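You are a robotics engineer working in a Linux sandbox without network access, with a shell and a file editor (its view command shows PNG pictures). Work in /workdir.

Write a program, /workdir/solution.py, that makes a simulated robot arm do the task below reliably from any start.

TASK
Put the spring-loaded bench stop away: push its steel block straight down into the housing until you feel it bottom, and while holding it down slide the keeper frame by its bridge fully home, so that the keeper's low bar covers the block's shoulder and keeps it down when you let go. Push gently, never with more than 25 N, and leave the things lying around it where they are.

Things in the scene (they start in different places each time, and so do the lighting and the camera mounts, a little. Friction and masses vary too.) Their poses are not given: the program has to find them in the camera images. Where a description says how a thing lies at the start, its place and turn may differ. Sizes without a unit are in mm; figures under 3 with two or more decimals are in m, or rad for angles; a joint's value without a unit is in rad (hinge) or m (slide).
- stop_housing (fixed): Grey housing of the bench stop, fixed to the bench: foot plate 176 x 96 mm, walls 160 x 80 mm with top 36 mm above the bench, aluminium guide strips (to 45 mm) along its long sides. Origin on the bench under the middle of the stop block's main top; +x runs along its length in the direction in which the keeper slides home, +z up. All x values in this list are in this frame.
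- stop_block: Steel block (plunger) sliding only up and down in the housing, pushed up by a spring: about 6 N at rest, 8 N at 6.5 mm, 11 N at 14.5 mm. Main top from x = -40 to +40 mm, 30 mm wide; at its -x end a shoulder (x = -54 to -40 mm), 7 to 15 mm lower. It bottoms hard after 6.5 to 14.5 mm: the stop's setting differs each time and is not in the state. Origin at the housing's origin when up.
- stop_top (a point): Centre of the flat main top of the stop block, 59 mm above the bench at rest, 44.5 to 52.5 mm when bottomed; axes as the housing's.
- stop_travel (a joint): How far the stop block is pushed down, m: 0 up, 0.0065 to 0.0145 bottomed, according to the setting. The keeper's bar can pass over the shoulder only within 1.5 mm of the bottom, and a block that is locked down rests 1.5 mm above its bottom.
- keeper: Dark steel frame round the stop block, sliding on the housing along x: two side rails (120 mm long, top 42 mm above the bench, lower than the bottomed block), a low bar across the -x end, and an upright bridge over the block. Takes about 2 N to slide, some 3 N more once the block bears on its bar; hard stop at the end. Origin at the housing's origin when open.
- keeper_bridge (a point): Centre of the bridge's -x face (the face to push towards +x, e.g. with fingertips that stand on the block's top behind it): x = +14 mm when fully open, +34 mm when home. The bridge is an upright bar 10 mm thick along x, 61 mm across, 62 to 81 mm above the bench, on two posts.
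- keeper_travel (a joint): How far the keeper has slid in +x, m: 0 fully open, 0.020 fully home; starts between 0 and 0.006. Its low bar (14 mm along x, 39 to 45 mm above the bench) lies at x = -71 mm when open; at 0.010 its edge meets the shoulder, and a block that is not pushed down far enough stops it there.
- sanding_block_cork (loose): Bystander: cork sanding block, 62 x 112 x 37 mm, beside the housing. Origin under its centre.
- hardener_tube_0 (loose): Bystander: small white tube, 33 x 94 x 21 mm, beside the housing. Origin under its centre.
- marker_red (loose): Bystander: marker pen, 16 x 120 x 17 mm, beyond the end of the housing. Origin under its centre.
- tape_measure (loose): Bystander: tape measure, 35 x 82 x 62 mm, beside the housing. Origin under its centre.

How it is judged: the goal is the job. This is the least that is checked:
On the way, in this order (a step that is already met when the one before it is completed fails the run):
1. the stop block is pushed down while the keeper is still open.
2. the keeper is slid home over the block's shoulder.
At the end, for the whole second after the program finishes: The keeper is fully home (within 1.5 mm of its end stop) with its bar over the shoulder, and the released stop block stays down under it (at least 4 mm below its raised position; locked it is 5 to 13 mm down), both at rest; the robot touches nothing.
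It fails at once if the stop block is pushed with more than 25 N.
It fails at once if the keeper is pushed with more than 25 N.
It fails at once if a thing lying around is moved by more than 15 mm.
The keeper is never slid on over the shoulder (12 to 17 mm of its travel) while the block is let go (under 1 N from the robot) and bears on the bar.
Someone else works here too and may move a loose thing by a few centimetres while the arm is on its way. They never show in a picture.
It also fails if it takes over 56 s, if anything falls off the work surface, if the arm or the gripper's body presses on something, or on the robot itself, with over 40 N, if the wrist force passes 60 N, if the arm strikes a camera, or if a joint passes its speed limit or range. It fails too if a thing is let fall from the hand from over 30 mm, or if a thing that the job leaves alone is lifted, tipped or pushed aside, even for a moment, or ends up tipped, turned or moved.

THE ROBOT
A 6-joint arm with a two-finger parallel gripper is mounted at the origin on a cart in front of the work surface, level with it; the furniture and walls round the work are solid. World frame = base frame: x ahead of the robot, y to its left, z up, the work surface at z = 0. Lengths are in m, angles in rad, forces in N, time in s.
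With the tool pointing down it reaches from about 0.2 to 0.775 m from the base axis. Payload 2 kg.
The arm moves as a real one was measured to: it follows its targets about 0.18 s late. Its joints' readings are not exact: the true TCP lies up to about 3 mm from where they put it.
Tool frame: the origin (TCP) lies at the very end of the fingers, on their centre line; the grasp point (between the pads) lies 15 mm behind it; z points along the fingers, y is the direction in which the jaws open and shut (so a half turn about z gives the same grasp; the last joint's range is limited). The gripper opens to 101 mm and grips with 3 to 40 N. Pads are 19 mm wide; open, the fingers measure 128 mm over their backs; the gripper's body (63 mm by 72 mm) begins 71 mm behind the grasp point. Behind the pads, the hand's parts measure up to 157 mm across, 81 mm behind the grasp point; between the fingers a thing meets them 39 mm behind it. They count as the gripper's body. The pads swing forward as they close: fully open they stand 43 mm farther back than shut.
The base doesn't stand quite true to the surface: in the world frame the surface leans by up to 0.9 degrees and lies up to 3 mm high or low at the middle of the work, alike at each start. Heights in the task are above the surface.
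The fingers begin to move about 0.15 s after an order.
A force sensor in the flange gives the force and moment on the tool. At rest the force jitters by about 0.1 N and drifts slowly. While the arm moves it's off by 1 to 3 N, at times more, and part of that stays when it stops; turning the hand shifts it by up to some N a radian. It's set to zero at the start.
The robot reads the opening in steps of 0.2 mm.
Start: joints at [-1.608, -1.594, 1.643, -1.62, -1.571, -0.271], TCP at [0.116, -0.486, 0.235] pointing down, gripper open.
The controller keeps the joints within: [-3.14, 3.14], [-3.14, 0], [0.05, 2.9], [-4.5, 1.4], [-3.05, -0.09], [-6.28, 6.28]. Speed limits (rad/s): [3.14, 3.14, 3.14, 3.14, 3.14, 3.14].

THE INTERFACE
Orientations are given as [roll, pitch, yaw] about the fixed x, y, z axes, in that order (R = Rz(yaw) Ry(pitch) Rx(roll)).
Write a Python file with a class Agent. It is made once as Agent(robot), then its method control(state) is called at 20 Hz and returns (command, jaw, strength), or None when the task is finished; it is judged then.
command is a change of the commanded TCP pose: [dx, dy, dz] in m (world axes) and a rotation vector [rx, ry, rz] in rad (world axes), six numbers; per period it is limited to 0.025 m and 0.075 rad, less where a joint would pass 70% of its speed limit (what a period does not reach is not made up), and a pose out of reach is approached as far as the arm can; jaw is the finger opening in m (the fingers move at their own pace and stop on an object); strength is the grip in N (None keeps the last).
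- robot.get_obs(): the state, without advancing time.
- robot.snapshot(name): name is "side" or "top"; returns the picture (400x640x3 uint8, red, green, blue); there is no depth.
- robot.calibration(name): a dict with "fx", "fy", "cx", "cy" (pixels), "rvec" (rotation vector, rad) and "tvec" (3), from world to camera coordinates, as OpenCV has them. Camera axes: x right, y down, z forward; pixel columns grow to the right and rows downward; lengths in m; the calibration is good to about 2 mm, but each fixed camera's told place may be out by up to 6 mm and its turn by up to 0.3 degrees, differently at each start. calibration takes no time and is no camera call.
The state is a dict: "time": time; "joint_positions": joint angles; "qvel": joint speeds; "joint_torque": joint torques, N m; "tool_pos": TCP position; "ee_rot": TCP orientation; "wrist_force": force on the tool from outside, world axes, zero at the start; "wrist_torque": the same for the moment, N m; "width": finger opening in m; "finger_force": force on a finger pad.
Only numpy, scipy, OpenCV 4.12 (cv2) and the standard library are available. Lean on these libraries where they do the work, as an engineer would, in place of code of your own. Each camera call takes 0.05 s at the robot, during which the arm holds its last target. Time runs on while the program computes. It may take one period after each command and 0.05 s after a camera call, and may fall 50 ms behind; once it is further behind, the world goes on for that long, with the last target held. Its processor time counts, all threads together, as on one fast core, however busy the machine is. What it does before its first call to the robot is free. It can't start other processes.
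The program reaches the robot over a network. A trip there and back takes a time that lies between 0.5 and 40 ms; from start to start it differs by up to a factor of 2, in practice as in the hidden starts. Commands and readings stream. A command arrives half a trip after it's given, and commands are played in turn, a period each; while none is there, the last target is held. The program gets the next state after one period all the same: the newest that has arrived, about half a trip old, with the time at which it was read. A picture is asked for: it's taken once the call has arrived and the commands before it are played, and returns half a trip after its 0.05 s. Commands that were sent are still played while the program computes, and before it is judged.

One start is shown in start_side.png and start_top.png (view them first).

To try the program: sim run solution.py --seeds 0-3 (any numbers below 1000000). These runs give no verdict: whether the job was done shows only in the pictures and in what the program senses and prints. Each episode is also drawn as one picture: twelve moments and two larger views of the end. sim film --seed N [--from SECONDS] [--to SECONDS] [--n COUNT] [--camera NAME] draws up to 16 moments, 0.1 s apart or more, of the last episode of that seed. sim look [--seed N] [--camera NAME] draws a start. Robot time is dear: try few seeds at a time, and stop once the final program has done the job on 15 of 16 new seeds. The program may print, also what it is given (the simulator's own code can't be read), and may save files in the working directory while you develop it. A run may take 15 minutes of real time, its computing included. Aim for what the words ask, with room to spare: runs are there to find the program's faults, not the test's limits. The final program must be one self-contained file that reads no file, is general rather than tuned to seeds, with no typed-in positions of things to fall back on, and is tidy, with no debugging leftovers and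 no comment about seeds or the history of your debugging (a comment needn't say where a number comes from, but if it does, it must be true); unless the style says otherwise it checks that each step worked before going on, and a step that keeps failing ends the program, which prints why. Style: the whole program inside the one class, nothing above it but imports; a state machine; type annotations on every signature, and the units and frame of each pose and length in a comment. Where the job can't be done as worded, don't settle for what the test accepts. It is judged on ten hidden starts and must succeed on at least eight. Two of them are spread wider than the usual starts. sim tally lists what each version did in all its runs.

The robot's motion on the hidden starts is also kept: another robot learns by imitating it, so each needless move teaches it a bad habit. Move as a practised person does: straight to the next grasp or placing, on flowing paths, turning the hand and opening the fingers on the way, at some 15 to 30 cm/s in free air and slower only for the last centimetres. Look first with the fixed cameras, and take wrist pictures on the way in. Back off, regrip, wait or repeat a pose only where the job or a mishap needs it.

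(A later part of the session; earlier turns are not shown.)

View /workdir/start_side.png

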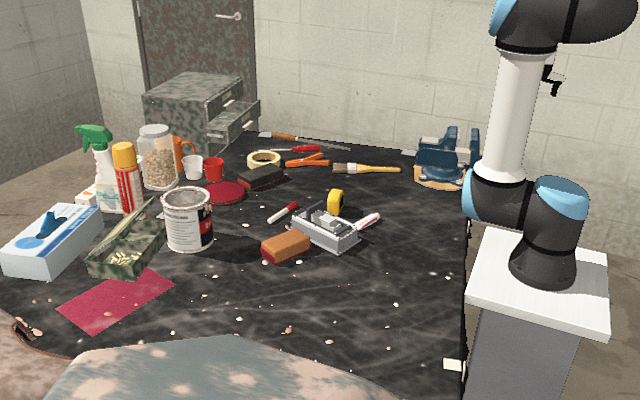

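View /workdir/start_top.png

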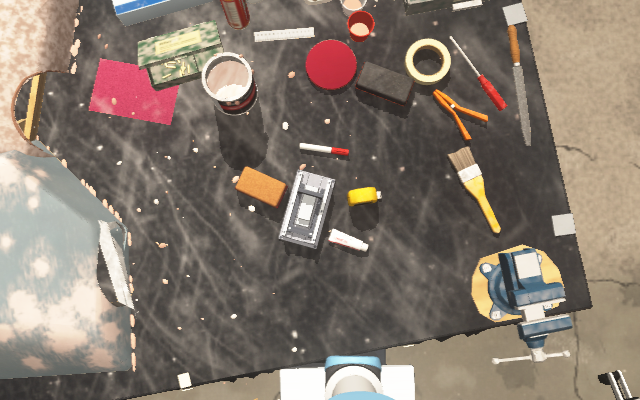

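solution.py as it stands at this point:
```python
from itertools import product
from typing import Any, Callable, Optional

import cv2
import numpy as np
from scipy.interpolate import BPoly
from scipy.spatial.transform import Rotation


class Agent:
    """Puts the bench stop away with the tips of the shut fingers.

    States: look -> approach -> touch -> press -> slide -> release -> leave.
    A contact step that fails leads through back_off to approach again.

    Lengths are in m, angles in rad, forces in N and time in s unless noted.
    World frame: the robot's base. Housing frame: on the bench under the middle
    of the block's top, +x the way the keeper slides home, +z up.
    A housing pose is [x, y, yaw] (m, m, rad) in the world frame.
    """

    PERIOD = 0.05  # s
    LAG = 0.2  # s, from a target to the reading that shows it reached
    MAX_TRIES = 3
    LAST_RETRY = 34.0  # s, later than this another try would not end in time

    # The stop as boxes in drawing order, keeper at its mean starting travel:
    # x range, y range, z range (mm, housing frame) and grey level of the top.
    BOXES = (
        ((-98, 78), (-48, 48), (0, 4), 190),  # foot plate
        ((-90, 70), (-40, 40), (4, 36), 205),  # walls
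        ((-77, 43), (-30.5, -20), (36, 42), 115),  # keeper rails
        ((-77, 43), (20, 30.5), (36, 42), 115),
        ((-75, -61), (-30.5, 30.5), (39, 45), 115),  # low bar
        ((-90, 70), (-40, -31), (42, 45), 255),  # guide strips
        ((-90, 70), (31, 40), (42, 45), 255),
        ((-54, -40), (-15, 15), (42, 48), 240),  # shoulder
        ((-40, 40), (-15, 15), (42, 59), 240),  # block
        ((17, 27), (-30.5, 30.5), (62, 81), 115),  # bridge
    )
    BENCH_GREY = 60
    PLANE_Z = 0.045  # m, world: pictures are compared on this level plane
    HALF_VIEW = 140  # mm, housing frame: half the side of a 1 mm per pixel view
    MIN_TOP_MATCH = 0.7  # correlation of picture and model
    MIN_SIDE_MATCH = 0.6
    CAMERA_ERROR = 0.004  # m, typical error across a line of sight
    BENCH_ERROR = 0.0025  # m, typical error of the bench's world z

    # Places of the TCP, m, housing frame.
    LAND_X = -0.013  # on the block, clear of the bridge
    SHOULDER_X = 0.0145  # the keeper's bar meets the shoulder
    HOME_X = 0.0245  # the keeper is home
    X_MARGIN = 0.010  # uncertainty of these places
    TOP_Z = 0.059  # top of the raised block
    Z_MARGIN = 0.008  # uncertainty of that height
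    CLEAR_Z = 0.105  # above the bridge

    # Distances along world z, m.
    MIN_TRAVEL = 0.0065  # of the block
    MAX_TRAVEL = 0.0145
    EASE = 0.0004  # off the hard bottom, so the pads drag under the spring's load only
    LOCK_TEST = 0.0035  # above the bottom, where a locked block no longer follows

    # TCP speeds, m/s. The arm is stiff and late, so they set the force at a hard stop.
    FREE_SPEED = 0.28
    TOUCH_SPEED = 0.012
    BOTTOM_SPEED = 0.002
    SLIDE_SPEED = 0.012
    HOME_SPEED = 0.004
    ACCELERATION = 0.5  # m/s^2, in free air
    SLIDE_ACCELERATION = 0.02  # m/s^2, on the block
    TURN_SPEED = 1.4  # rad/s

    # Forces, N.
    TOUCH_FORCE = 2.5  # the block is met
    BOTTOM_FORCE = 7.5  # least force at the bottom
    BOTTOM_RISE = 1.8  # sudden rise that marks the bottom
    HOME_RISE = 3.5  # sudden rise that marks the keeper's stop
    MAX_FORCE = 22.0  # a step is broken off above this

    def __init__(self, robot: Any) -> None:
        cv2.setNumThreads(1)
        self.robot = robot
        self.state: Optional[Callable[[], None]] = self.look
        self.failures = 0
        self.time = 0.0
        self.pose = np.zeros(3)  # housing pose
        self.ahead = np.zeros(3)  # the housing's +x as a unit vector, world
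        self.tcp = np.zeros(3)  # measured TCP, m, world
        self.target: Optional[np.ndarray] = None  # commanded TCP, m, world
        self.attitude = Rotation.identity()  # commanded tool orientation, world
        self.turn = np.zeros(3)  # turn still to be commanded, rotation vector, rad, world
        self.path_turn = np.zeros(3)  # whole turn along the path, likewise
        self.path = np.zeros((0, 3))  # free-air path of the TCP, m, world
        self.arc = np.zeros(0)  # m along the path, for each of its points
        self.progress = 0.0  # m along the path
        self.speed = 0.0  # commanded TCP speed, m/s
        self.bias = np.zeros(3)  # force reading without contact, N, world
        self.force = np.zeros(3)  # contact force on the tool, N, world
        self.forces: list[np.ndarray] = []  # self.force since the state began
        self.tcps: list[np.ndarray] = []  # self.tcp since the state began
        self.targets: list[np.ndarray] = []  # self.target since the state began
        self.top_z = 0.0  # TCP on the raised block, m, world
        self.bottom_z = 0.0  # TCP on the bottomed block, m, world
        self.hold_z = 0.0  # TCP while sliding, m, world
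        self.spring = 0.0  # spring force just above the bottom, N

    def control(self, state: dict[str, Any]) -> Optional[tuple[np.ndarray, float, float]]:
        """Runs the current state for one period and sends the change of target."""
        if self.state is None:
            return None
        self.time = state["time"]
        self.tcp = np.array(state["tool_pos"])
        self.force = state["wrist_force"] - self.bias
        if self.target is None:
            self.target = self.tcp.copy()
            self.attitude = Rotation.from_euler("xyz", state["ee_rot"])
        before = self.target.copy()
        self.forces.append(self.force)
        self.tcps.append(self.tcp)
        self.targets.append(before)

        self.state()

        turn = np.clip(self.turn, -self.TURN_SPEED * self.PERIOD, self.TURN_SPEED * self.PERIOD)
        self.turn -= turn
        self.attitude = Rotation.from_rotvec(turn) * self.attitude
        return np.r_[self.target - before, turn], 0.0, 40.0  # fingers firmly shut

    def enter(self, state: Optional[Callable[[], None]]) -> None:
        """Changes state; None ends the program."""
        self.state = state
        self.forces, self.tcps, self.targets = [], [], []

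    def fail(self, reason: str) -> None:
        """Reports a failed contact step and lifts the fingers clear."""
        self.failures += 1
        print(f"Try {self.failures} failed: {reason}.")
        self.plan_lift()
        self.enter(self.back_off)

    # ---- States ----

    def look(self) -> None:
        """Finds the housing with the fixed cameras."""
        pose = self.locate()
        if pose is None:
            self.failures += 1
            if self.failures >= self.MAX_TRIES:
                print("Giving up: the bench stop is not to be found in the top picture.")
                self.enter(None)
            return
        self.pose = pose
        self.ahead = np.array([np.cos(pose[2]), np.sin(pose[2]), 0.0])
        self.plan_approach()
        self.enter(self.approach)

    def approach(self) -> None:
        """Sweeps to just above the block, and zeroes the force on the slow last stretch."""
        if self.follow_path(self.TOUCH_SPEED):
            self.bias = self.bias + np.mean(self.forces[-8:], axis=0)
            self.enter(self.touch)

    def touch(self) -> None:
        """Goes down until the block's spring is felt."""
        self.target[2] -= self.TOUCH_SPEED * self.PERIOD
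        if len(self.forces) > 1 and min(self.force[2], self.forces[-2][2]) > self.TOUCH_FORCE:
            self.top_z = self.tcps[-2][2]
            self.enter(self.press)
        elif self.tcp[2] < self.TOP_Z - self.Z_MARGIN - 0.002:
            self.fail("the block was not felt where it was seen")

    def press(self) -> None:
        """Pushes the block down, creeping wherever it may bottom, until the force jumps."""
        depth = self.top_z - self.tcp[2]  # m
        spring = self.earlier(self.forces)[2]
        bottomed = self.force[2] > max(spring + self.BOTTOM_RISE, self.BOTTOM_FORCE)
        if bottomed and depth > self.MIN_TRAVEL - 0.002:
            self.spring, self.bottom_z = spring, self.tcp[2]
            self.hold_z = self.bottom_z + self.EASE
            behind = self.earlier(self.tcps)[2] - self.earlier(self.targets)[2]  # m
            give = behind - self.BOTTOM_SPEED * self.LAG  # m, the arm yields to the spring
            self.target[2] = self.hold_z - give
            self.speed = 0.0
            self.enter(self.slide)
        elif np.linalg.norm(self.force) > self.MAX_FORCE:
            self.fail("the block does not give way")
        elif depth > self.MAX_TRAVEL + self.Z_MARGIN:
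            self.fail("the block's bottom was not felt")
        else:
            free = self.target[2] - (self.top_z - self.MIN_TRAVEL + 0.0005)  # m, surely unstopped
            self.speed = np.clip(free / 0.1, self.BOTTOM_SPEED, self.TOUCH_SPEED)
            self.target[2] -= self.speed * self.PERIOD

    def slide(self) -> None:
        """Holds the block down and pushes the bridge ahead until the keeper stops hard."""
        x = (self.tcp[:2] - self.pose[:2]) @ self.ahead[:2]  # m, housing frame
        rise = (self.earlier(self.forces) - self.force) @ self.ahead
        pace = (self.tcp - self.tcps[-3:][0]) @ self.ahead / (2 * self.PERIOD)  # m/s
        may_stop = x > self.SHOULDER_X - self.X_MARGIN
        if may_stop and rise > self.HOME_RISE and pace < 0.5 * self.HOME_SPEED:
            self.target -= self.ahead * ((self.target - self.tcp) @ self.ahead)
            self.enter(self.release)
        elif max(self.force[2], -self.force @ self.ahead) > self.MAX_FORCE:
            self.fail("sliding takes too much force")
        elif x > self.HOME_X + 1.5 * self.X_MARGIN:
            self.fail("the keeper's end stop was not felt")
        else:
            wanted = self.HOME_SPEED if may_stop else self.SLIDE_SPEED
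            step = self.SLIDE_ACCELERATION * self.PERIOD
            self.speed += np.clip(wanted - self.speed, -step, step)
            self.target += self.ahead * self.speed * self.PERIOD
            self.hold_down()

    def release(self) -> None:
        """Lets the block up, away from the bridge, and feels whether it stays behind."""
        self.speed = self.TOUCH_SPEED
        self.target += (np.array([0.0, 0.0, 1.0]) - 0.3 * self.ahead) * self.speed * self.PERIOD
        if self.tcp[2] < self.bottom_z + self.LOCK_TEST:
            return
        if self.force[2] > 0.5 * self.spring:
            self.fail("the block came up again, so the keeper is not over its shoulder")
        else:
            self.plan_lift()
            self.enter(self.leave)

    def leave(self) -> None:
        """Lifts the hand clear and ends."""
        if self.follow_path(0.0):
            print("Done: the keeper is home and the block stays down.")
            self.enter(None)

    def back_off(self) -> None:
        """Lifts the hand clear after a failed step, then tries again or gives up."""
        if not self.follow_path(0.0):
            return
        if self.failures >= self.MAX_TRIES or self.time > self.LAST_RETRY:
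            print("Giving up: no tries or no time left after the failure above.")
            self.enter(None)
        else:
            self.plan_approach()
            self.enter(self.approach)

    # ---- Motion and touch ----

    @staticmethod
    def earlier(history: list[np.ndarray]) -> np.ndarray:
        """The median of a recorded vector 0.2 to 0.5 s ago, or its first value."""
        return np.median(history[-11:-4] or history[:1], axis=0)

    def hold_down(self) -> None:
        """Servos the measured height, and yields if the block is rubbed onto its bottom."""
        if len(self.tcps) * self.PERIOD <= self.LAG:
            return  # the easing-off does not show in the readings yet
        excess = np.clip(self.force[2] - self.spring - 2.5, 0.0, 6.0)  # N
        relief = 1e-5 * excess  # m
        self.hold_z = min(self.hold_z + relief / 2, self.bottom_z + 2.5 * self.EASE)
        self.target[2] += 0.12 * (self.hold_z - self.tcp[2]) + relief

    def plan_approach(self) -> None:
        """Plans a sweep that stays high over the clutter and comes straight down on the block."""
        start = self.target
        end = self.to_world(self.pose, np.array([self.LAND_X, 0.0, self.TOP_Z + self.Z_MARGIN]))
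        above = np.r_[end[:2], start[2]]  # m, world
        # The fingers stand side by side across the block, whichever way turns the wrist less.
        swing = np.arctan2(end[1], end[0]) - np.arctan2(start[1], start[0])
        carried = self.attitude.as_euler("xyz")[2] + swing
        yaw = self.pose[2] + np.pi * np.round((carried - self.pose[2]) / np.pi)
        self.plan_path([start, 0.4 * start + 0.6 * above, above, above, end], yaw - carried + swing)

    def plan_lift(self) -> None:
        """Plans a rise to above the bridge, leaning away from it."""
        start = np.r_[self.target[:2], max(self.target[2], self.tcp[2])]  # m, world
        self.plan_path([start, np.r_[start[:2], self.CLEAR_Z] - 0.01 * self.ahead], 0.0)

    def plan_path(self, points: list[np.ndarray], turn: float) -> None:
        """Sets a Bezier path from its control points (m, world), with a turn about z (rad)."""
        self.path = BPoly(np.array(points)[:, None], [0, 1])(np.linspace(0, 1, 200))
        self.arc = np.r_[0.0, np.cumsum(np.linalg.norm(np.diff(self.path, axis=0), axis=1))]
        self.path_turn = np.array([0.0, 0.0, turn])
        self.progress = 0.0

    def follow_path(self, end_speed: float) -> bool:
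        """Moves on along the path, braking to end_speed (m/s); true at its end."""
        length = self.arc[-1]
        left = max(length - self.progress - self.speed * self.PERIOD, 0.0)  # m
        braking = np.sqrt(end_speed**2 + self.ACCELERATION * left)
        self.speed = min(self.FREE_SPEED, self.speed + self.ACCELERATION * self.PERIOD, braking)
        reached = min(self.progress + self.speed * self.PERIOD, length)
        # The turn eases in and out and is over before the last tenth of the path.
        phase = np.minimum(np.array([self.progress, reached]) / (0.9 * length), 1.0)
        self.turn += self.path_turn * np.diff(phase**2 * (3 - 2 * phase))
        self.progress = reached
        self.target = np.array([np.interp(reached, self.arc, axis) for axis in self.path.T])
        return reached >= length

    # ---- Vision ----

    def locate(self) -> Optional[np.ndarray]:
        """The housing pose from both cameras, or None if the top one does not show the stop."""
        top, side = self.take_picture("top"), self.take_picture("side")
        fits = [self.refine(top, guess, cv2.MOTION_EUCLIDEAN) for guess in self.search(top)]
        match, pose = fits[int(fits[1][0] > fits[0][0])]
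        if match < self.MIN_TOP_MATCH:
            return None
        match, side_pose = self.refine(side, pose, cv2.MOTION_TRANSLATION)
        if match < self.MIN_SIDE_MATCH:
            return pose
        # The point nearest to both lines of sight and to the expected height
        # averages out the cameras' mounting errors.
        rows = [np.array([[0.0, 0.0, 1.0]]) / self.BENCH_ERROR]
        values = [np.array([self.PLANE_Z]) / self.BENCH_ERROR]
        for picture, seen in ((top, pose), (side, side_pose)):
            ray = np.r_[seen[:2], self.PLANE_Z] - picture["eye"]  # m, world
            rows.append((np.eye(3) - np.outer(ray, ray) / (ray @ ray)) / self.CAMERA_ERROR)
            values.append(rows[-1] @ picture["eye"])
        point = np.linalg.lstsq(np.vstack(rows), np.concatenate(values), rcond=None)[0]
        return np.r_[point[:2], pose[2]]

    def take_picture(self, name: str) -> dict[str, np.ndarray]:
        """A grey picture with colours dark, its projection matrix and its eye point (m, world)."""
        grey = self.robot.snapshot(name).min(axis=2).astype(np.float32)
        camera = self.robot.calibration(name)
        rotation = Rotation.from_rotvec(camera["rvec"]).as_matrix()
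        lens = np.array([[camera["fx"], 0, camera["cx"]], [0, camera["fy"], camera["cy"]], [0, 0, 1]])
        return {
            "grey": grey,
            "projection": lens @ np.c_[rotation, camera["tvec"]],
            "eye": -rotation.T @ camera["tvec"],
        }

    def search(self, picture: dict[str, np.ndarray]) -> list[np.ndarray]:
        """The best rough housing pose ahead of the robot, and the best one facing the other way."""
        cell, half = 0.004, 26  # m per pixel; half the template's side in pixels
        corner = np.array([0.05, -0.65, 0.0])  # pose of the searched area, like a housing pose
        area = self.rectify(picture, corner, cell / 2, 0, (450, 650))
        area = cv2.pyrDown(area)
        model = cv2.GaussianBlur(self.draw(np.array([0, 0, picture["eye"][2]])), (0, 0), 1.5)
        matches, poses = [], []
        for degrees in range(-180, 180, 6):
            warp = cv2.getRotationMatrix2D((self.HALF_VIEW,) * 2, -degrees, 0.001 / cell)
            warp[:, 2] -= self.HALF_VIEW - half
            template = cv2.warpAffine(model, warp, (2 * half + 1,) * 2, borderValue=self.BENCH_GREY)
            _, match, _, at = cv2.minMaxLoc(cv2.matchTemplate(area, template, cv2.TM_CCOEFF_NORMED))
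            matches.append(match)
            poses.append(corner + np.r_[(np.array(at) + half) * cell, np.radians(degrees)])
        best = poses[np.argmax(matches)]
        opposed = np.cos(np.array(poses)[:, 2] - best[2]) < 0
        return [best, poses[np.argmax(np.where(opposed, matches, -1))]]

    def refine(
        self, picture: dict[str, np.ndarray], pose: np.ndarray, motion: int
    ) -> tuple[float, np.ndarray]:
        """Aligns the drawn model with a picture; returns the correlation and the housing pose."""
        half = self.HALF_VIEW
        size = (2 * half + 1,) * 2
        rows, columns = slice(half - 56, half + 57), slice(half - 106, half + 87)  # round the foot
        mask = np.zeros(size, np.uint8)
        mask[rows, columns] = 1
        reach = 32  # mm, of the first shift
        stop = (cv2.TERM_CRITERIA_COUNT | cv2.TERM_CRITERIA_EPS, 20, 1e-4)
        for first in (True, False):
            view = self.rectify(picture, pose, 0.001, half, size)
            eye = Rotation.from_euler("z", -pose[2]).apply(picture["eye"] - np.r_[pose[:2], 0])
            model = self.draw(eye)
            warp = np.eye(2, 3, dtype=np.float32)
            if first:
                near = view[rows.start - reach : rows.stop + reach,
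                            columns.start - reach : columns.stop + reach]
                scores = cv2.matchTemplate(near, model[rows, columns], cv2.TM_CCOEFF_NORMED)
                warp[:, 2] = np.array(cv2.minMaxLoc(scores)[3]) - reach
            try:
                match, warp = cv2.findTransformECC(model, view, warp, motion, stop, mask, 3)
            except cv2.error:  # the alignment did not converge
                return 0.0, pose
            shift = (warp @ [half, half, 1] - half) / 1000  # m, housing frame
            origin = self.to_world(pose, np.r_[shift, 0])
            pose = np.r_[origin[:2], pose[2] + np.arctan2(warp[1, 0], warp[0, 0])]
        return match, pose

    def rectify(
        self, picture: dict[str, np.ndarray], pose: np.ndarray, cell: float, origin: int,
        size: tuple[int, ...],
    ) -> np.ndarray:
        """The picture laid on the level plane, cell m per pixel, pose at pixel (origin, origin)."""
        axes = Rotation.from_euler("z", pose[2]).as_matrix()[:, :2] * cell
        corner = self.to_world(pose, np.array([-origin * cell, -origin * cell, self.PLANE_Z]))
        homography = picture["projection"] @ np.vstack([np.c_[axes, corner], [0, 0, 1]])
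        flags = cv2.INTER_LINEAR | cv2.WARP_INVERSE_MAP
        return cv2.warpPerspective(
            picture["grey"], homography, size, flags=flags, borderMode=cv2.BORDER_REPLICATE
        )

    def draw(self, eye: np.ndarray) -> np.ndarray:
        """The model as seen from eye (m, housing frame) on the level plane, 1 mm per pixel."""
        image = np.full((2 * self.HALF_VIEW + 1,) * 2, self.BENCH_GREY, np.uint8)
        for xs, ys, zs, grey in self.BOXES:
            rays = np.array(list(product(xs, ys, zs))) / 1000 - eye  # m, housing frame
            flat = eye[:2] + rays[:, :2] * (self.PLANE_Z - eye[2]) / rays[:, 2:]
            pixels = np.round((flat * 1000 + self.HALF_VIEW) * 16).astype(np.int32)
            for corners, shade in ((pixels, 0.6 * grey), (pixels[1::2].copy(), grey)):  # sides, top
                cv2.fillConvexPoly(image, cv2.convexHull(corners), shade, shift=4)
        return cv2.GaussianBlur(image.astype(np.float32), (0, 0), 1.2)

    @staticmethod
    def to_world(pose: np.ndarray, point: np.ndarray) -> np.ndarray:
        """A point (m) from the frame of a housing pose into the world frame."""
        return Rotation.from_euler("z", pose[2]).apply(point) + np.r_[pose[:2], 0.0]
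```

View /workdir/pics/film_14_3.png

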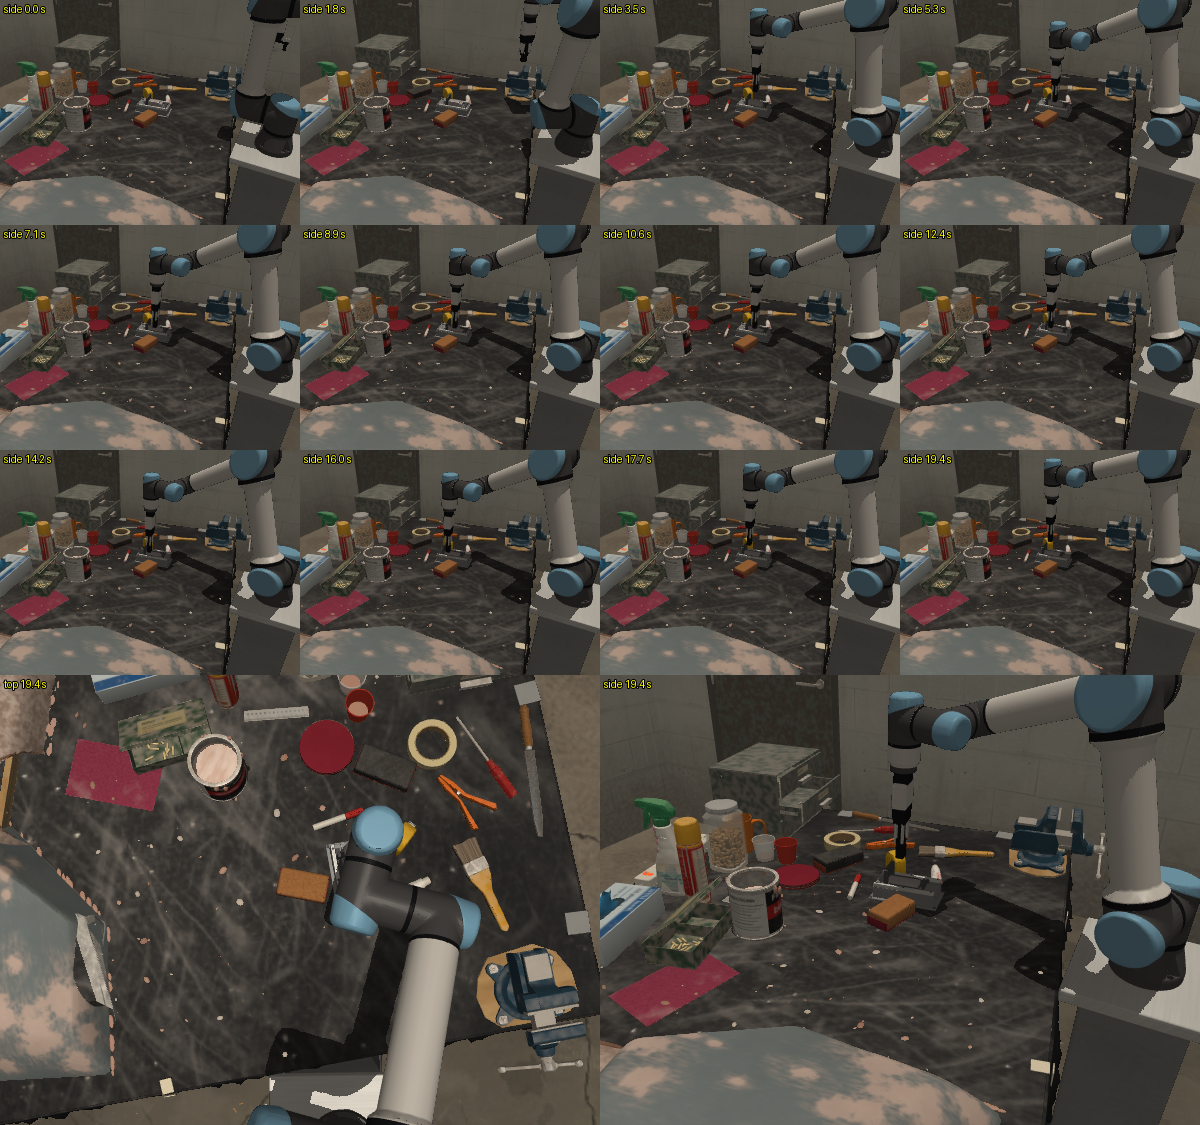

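```bash
cd /workdir; python3 - <<'E'
s=open('solution.py').read()
def r(a,b):
    global s
    assert a in s,a
    s=s.replace(a,b)
r("BOTTOM_RISE = 1.8","BOTTOM_RISE = 2.4")
r("    MAX_FORCE =","    EARLY_RISE = 5.5  # the same short of home, where just meeting the bridge gives a rise\n    MAX_FORCE =")
r("    MAX_FORCE = 22.0  # a step is broken off above this\n","    MAX_FORCE = 22.0  # a step is broken off above this\n    SPRING_RATE = 350.0  # N/m\n")
r("        spring = self.earlier(self.forces)[2]\n","        gained = self.earlier(self.tcps)[2] - self.tcp[2]  # m\n        spring = self.earlier(self.forces)[2] + self.SPRING_RATE * gained\n")
r("self.MIN_TRAVEL + 0.0005)","self.MIN_TRAVEL + 0.001)")
r("        if may_stop and rise > self.HOME_RISE and pace < 0.5 * self.HOME_SPEED:","        hard = rise > (self.HOME_RISE if x > self.HOME_X - self.X_MARGIN else self.EARLY_RISE)\n        if may_stop and hard and pace < 0.7 * self.speed:")
open('solution.py','w').write(s)
t=open('tail.py').read()
t+='''
_C=Agent
class Agent(_C):
    n=0
    def take_picture(s,n):
        p=super().take_picture(n)
        if n=='top' and not s.n: s.p0=p
        return p
    def control(s,st):
        if not s.n:
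            r=super().control(st)
            if r is not None: return r
        s.n+=1
        if s.n<38: return np.r_[[-.004,-.012,.007] if s.n<28 else [0,0,0],0,0,0],0.,None
        V=[];pose=s.refine(s.p0,s.pose,1)[1]
        for p in(s.p0,s.take_picture('top')): V.append(s.rectify(p,pose,.0005,240,(460,480))[120:360])
        im=cv2.cvtColor(np.vstack(V).astype('u1'),cv2.COLOR_GRAY2BGR)
        for x in(-58,-44): im[::4,240+2*x]=(0,0,255)
        cv2.imwrite('/workdir/logs/%d_%d.png'%(s.pose[0]*1e3,s.pose[1]*1e3),im)
'''
open('tail2.py','w').write(t)
E
cat solution.py tail2.py > dev.py; sim run dev.py --seeds 0,1,2,7,9,11 | grep -v drawn
cat > mont.py <<'E'
import cv2,glob,numpy as np
A=[cv2.imread(f) for f in sorted(glob.glob('logs/*.png'))]
while len(A)%3:A.append(A[0]*0)
cv2.imwrite('z.png',np.vstack([np.hstack(A[i:i+3]) for i in range(0,len(A),3)]))
E
python3 mont.py
```

View /workdir/z.png

```text
seed 0: ran (18.45 s, 0.17 s of it while the program computed)
  peaks (forces smoothed over 0.04 s; joint_speed as a share of its limit): {'wrist_N': 19.18, 'joint_speed': 0.21}
  printed:
    Done: the keeper is home and the block stays down.
    logs/616_-35.pkl yaw -0.91 [0.92, 0.77, 0.77] top 57.5 travel 7.3 spring 6.9
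    |F| bottom 12.9 slide 13.0; Fx slide 8.2 end 14.6 |F|end 19.5; endx 26.4; z 0.38..0.45; Frel 0.1
seed 1: ran (17.37 s, 0.12 s of it while the program computed)
  peaks (forces smoothed over 0.04 s; joint_speed as a share of its limit): {'wrist_N': 16.92, 'joint_speed': 0.24}
  printed:
    Done: the keeper is home and the block stays down.
    logs/488_10.pkl yaw 0.95 [0.87, 0.78, 0.77] top 57.6 travel 8.5 spring 8.6
    |F| bottom 16.1 slide 13.4; Fx slide 9.7 end 16.4 |F|end 18.8; endx 20.9; z 0.36..0.51; Frel 0.5
seed 2: ran (18.33 s, 0.13 s of it while the program computed)
  peaks (forces smoothed over 0.04 s; joint_speed as a share of its limit): {'wrist_N': 19.94, 'joint_speed': 0.26}
  printed:
    Done: the keeper is home and the block stays down.
    logs/477_67.pkl yaw -0.47 [0.89, 0.8, 0.82] top 57.5 travel 10.5 spring 7.8
    |F| bottom 16.1 slide 13.4; Fx slide 9.2 end 15.9 |F|end 20.8; endx 20.6; z 0.36..0.43; Frel -0.5
seed 7: ran (17.38 s, 0.12 s of it while the program computed)
  peaks (forces smoothed over 0.04 s; joint_speed as a share of its limit): {'wrist_N': 18.14, 'joint_speed': 0.27}
  printed:
    Done: the keeper is home and the block stays down.
    logs/448_84.pkl yaw -0.43 [0.93, 0.82, 0.73] top 57.5 travel 7.7 spring 8.1
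    |F| bottom 16.1 slide 11.2; Fx slide 6.1 end 13.9 |F|end 19.1; endx 22.4; z 0.37..0.43; Frel 0.6
seed 9: ran (19.31 s, 0.15 s of it while the program computed)
  peaks (forces smoothed over 0.04 s; joint_speed as a share of its limit): {'wrist_N': 21.25, 'joint_speed': 0.23}
  printed:
    Done: the keeper is home and the block stays down.
    logs/603_69.pkl yaw 0.28 [0.88, 0.73, 0.75] top 57.0 travel 12.5 spring 8.9
    |F| bottom 15.9 slide 18.1; Fx slide 10.6 end 17.5 |F|end 21.6; endx 18.4; z 0.37..0.44; Frel 0.0
seed 11: ran (17.37 s, 0.14 s of it while the program computed)
  peaks (forces smoothed over 0.04 s; joint_speed as a share of its limit): {'wrist_N': 19.71, 'joint_speed': 0.25}
  printed:
    Done: the keeper is home and the block stays down.
    logs/474_22.pkl yaw -0.92 [0.9, 0.81, 0.77] top 57.4 travel 7.8 spring 7.6
    |F| bottom 14.4 slide 12.6; Fx slide 7.9 end 14.6 |F|end 19.4; endx 22.4; z 0.38..0.45; Frel -0.3
6 run
```

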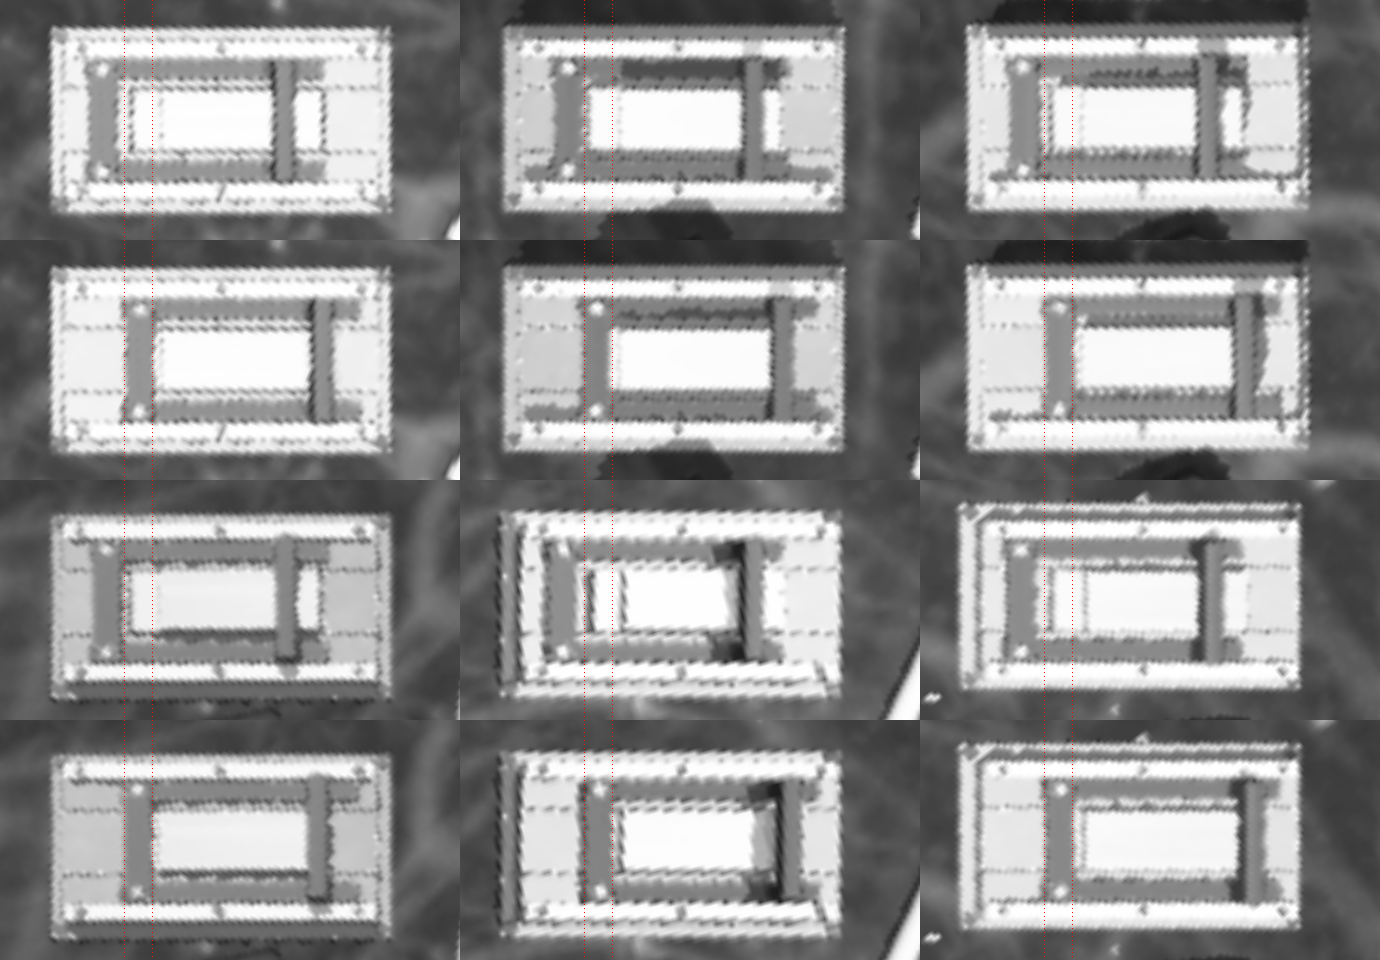

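```bash
cd /workdir; cat > plot.py <<'E'
import pickle,glob,cv2,numpy as np
A=[]
for f in sorted(glob.glob('logs/*.pkl')):
    L=pickle.load(open(f,'rb'));im=np.full((260,900,3),255,'u1')
    t=np.array([l[0] for l in L]);F=np.array([l[4] for l in L])
    for v in range(0,26,5): im[230-v*9]=210
    for y,c in((-F[:,0],(0,0,255)),(F[:,1],(0,160,0)),(F[:,2],(255,0,0))): cv2.polylines(im,[np.c_[(t-3)*56,230-y*9].astype('i4')],0,c,1,16)
    cv2.putText(im,f,(5,20),0,.5,0);A.append(im)
    S=np.array([-l[4][0] for l in L if l[1]=='slide']);r=[S[i]-np.median(S[i-10:i-3]) for i in range(20,len(S)-4)]
    P=np.array([l[4][2]+.35*l[3][2] for l in L if l[1]=='press']);q=[P[i]-np.median(P[max(i-10,0):i-3]) for i in range(4,len(P)-3)]
    T=[l[4][2] for l in L if l[1]=='touch']
    print(f,'slide rise max %.1f last2s %.1f; press %.1f; touch free %.1f hit %.1f'%(max(r),max(r[-40:]),max(q),max(T[:-3]),T[-1]))
while len(A)%2:A.append(A[0]*0)
cv2.imwrite('z.png',np.vstack([np.hstack(A[i:i+2]) for i in range(0,len(A),2)]))
E
python3 plot.py
```

View /workdir/z.png

```text
logs/448_84.pkl slide rise max 2.5 last2s 0.9; press 1.2; touch free 1.5 hit 5.6
logs/474_22.pkl slide rise max 1.9 last2s 0.3; press 0.4; touch free 0.7 hit 4.3
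logs/477_67.pkl slide rise max 2.2 last2s 0.7; press 1.0; touch free 1.2 hit 3.5
logs/488_10.pkl slide rise max 1.5 last2s 0.7; press 0.7; touch free 1.0 hit 5.9
logs/592_-37.pkl slide rise max 2.3 last2s 1.1; press 0.6; touch free 0.9 hit 4.4
logs/603_69.pkl slide rise max 2.3 last2s 0.9; press 0.8; touch free 1.2 hit 4.3
logs/616_-35.pkl slide rise max 1.9 last2s 1.1; press 0.4; touch free 0.7 hit 4.7
```

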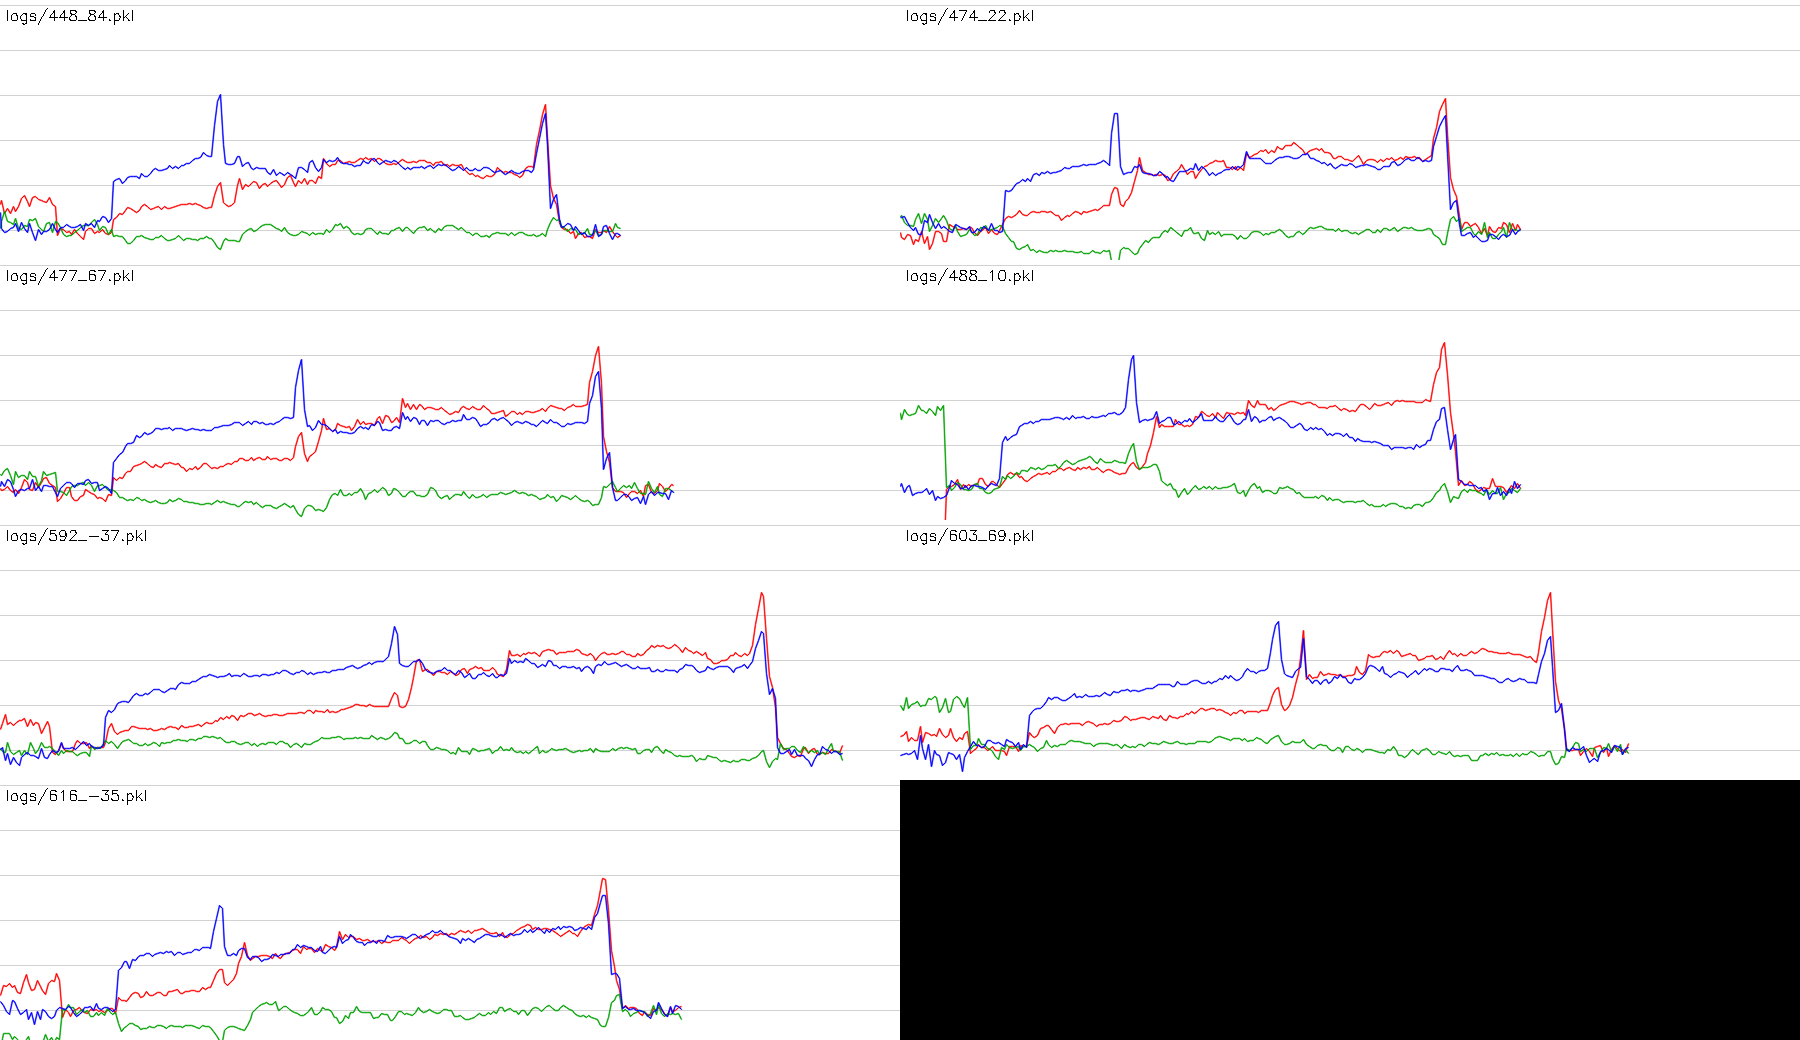

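```bash
cd /workdir; python3 - <<'E'
s=open('solution.py').read()
def r(a,b):
    global s
    assert a in s,a
    s=s.replace(a,b)
r("EASE = 0.0004","EASE = 0.0005")
r("2.5 * self.EASE","2 * self.EASE")
r("LAND_X = -0.013","LAND_X = -0.015")
r("SHOULDER_X = 0.0145","SHOULDER_X = 0.013")
r("HOME_X = 0.0245","HOME_X = 0.023")
r("HOME_SPEED = 0.004","HOME_SPEED = 0.0035")
r("TOUCH_FORCE = 2.5","TOUCH_FORCE = 2.8")
r("    SLIDE_ACCELERATION = 0.02  # m/s^2, on the block\n","    SLIDE_ACCELERATION = 0.008  # m/s^2, so the pads break loose gently\n    SLIDE_BRAKING = 0.03  # m/s^2\n")
r("""            step = self.SLIDE_ACCELERATION * self.PERIOD
            self.speed += np.clip(wanted - self.speed, -step, step)
""","""            change = (wanted - self.speed) / self.PERIOD  # m/s^2
            self.speed += np.clip(change, -self.SLIDE_BRAKING, self.SLIDE_ACCELERATION) * self.PERIOD
""")
r("""{reason}.")
""","""{reason}.")
        self.target = self.tcp.copy()  # stop pushing
""")
r("start = np.r_[self.target[:2], max(self.target[2], self.tcp[2])]  # m, world","start = self.target  # m, world")
r("        start = self.target\n","        start = self.target  # m, world, as are end and above\n")
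r("start[2]]  # m, world","start[2]]")
open('solution.py','w').write(s)
E
cat solution.py > fault.py; cat >> fault.py <<'E'
_B=Agent
class Agent(_B):
    def press(s):
        s.BOTTOM_RISE,s.BOTTOM_FORCE=(-5,0) if not s.failures and s.top_z-s.tcp[2]>.007 else (_B.BOTTOM_RISE,_B.BOTTOM_FORCE)
        super().press()
    def enter(s,n):
        print(round(s.time,2),n and n.__name__,'x %.1f z %.1f'%((s.tcp[:2]-s.pose[:2])@s.ahead[:2]*1e3,s.tcp[2]*1e3),s.force.round(1));super().enter(n)
E
sim run fault.py --seeds 9
```

```text
seed 9: ran (13.04 s, 0.15 s of it while the program computed)
  peaks (forces smoothed over 0.04 s; joint_speed as a share of its limit): {'wrist_N': 19.02, 'joint_speed': 0.23}
  printed:
    0.0 approach x -621.2 z 235.0 [0. 0. 0.]
    4.21 touch x -15.1 z 74.0 [-3.6  5.  -0.2]
    5.36 press x -15.0 z 56.4 [-1.6  0.   4.3]
    6.86 slide x -15.0 z 49.9 [-3.3 -0.3  6.4]
    10.26 release x 8.6 z 50.4 [-13.9  -3.3  10.3]
    10.76 leave x 8.0 z 53.5 [ 2.1 -0.2  2.3]
    Done: the keeper is home and the block stays down.
    11.66 None x -2.5 z 101.9 [-0.6 -0.6 -0.7]
seed 9 drawn, picture: /workdir/pics/film_21_9.png
1 run
```

```bash
cd /workdir; cat >> fault.py <<'E'
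    LOCK_TEST=.011
    def release(s):
        print('%.2f x %.2f dz %.2f fx %.1f fz %.1f'%(s.time,(s.tcp[:2]-s.pose[:2])@s.ahead[:2]*1e3,(s.tcp[2]-s.bottom_z)*1e3,s.force@s.ahead,s.force[2]));super().release()
E
sim run fault.py --seeds 9; python3 -c "
import pickle,glob
for f in sorted(glob.glob('logs/*.pkl')):
  L=[l for l in pickle.load(open(f,'rb')) if l[1] in('release','leave')]
  print(' '.join('%.1f:%.1f'%(l[3][2]-L[0][3][2]+.4,l[4][2]) for l in L[3:17]))"
```

```text
seed 9: ran (13.64 s, 0.15 s of it while the program computed)
  peaks (forces smoothed over 0.04 s; joint_speed as a share of its limit): {'wrist_N': 19.02, 'joint_speed': 0.23}
  printed:
    0.0 approach x -621.2 z 235.0 [0. 0. 0.]
    4.21 touch x -15.1 z 74.0 [-3.6  5.  -0.2]
    5.36 press x -15.0 z 56.4 [-1.6  0.   4.3]
    6.86 slide x -15.0 z 49.9 [-3.3 -0.3  6.4]
    10.26 release x 8.6 z 50.4 [-13.9  -3.3  10.3]
    10.31 x 8.63 dz 0.46 fx -15.4 fz 10.8
    10.36 x 8.68 dz 0.47 fx -16.1 fz 11.2
    10.41 x 8.58 dz 0.49 fx -12.2 fz 8.1
    10.46 x 8.46 dz 0.57 fx -6.9 fz 2.3
    10.51 x 8.32 dz 0.69 fx -2.6 fz -2.6
    10.56 x 8.25 dz 1.05 fx -1.0 fz -1.5
    10.61 x 8.19 dz 1.61 fx -0.2 fz -0.5
    10.66 x 8.13 dz 2.25 fx 0.6 fz -0.2
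    10.71 x 8.09 dz 2.95 fx 1.5 fz 0.8
    10.76 x 8.04 dz 3.65 fx 2.0 fz 2.3
    10.81 x 7.98 dz 4.35 fx 2.8 fz 2.7
    10.86 x 7.92 dz 5.05 fx 3.1 fz 3.6
    10.91 x 7.76 dz 5.68 fx 3.1 fz 3.0
    10.96 x 7.53 dz 6.26 fx 2.9 fz 2.7
    11.01 x 7.31 dz 6.82 fx 2.6 fz 2.0
    11.06 x 7.09 dz 7.38 fx 2.3 fz 1.6
    11.11 x 6.55 dz 7.73 fx -0.1 fz 0.0
    11.16 x 6.25 dz 8.20 fx -0.9 fz -0.1
    11.21 x 6.06 dz 8.77 fx -0.3 fz -0.1
    11.26 x 5.88 dz 9.36 fx 0.0 fz 0.1
    11.31 x 5.70 dz 9.96 fx -0.4 fz 0.3
    11.36 x 5.52 dz 10.56 fx -0.1 fz -0.1
    11.41 x 5.35 dz 11.17 fx 0.2 fz 0.1
    11.41 leave x 5.3 z 61.1 [ 0.2 -0.1  0.1]
    Done: the keeper is home and the block stays down.
    12.26 None x -4.8 z 102.3 [ 0.6 -0.4 -0.7]
seed 9 drawn, picture: /workdir/pics/film_22_9.png
1 run
0.5:2.4 0.8:3.4 1.3:3.9 1.9:1.1 2.4:0.3 2.9:0.4 3.5:0.8 4.1:0.6 4.6:-0.1 5.2:0.4 5.8:-0.1 6.7:-0.5 8.1:-0.2 10.4:-0.7
0.6:2.3 0.8:3.1 1.3:3.3 1.9:0.7 2.3:-0.6 2.8:-0.6 3.4:-0.4 4.0:-0.3 4.6:-0.9 5.2:-0.6 5.8:-0.9 6.7:-1.2 8.3:-1.3 10.7:-1.1
0.5:2.3 0.9:3.5 1.4:4.1 1.9:0.2 2.4:-1.1 2.9:-1.2 3.5:-0.9 4.1:-0.5 4.7:-0.6 5.3:-0.8 5.9:-1.2 6.7:-1.0 8.2:-0.8 10.4:-1.5
0.5:4.5 0.9:5.6 1.4:6.2 1.8:1.1 2.2:0.9 2.7:0.6 3.3:0.6 3.8:0.5 4.4:0.5 5.0:0.5 5.7:0.2 6.5:0.3 7.9:-0.2 10.2:0.0
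0.6:6.2 1.0:6.9 1.6:5.7 2.0:0.3 2.4:-0.3 2.9:-0.4 3.4:-0.1 4.0:0.1 4.6:-0.5 5.2:0.0 5.8:-0.6 6.8:-0.6 8.5:-0.7 11.1:-0.9
0.5:4.2 0.8:4.4 1.3:5.2 1.9:2.3 2.3:0.1 2.8:-0.2 3.3:0.2 3.9:0.0 4.5:0.0 5.1:0.1 5.7:0.4 6.5:-0.7 7.9:-1.4 10.2:-1.1
0.5:3.9 0.7:4.1 1.2:4.1 1.8:3.5 2.2:0.2 2.6:0.3 3.1:0.0 3.7:0.1 4.3:0.2 4.9:-0.1 5.5:-0.0 6.4:-0.2 8.0:-0.3 10.4:-0.7
```

```bash
cd /workdir; python3 - <<'E'
s=open('solution.py').read()
a=s.index('    def release(');b=s.index('            self.fail("the block came up')
s=s[:a]+'''    def release(self) -> None:
        """Curves back and up, and feels whether the block stays behind.

        The fingers leave the bridge first: pressed against the shoulder's end,
        the bar would pinch an unlocked block and mask its spring.
        """
        angle = np.pi / 2 * min(len(self.tcps) * self.PERIOD / self.RELEASE_TIME, 1.0)
        self.speed = self.TOUCH_SPEED
        self.target += np.r_[-np.cos(angle) * self.ahead[:2], np.sin(angle)] * self.speed * self.PERIOD
        heights = np.array(self.tcps)[:, 2] - self.bottom_z  # m above the bottom
        if heights[-1] < self.LOCK_TEST[1]:
            return
        if np.array(self.forces)[heights > self.LOCK_TEST[0], 2].mean() > self.FOLLOW_FORCE:
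'''+s[b:]
s=s.replace("LOCK_TEST = 0.0035  # above","LOCK_TEST = (0.0025, 0.004)  # above")
s=s.replace("    MAX_TRIES = 3\n","    RELEASE_TIME = 0.7  # s, for the release to curve from backwards to upwards\n    MAX_TRIES = 3\n")
s=s.replace("    MAX_FORCE =","    FOLLOW_FORCE = 2.2  # the block follows the rising fingers\n    MAX_FORCE =")
s=s.replace("- 0.01 * self.ahead]","]").replace("self.CLEAR_Z] ]","self.CLEAR_Z]]").replace("Plans a rise to above the bridge, leaning away from it.","Plans a straight rise to above the bridge.")
s=s.replace("self.target = self.tcp.copy()  # stop pushing","self.target = self.tcp - 0.002 * self.ahead  # m, world: stop pushing, off the bridge")
open('solution.py','w').write(s)
f=open('fault.py').read();f=f[f.index('_B=Agent'):].replace('    LOCK_TEST=.011\n','')
open('fault.py','w').write(s+f)
E
sim run fault.py --seeds 9
```

```text
seed 9: ran (27.54 s, 0.15 s of it while the program computed)
  peaks (forces smoothed over 0.04 s; joint_speed as a share of its limit): {'wrist_N': 21.17, 'joint_speed': 0.23}
  printed:
    0.0 approach x -621.2 z 235.0 [0. 0. 0.]
    4.21 touch x -15.1 z 74.0 [-3.6  5.  -0.2]
    5.36 press x -15.0 z 56.4 [-1.6  0.   4.3]
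    6.86 slide x -15.0 z 49.9 [-3.3 -0.3  6.4]
    10.26 release x 8.6 z 50.4 [-13.9  -3.3  10.3]
    10.31 x 8.63 dz 0.46 fx -15.4 fz 10.8
    10.36 x 8.68 dz 0.47 fx -16.1 fz 11.2
    10.41 x 8.58 dz 0.49 fx -12.1 fz 8.4
    10.46 x 8.44 dz 0.51 fx -6.8 fz 4.3
    10.51 x 8.27 dz 0.56 fx -1.8 fz 0.1
    10.56 x 8.13 dz 0.73 fx 1.8 fz 1.5
    10.61 x 7.99 dz 1.12 fx 3.8 fz 3.9
    10.66 x 7.77 dz 1.60 fx 4.4 fz 4.1
    10.71 x 7.30 dz 1.93 fx 4.4 fz 4.1
    10.76 x 6.78 dz 2.24 fx 4.3 fz 4.5
    10.81 x 6.27 dz 2.57 fx 4.3 fz 4.1
    10.86 x 5.84 dz 2.97 fx 4.1 fz 4.5
    10.91 x 5.44 dz 3.40 fx 4.1 fz 3.9
    10.96 x 5.09 dz 3.86 fx 4.0 fz 3.7
    11.01 x 4.80 dz 4.36 fx 3.7 fz 3.0
    Try 1 failed: the block came up again, so the keeper is not over its shoulder.
    11.01 back_off x 4.8 z 54.2 [3.4 1.3 3. ]
    11.91 approach x 2.9 z 101.6 [-0.2 -1.   0.2]
    12.71 touch x -14.9 z 74.3 [0.3 0.  0.4]
    13.86 press x -15.0 z 56.5 [-1.8 -0.4  3.7]
    18.16 slide x -15.0 z 44.5 [-6.2 -0.2 12.7]
    24.41 release x 18.4 z 45.0 [-14.6  -4.2  11.2]
    24.46 x 18.47 dz 0.45 fx -16.8 fz 12.3
    24.51 x 18.52 dz 0.47 fx -17.4 fz 12.4
    24.56 x 18.40 dz 0.49 fx -13.0 fz 9.4
    24.61 x 18.28 dz 0.52 fx -7.4 fz 5.3
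    24.66 x 18.15 dz 0.64 fx -3.4 fz 6.0
    24.71 x 18.04 dz 0.98 fx -0.3 fz 7.3
    24.76 x 17.91 dz 1.40 fx 3.1 fz 7.1
    24.81 x 17.63 dz 1.70 fx 3.4 fz 3.3
    24.86 x 16.93 dz 1.78 fx 2.6 fz 2.4
    24.91 x 16.21 dz 1.90 fx 1.1 fz 0.8
    24.96 x 15.48 dz 2.04 fx -0.5 fz -0.0
    25.01 x 14.88 dz 2.27 fx -0.3 fz -0.8
    25.06 x 14.50 dz 2.68 fx -0.3 fz -0.9
    25.11 x 14.19 dz 3.17 fx -0.7 fz -0.2
    25.16 x 13.93 dz 3.70 fx 0.4 fz -0.6
    25.21 x 13.73 dz 4.24 fx 0.3 fz -0.3
    25.21 leave x 13.7 z 48.7 [ 0.   0.9 -0.3]
    Done: the keeper is home and the block stays down.
    26.16 None x 13.5 z 102.4 [ 0.  -0.1 -0.2]
seed 9 drawn, picture: /workdir/pics/film_23_9.png
1 run
```

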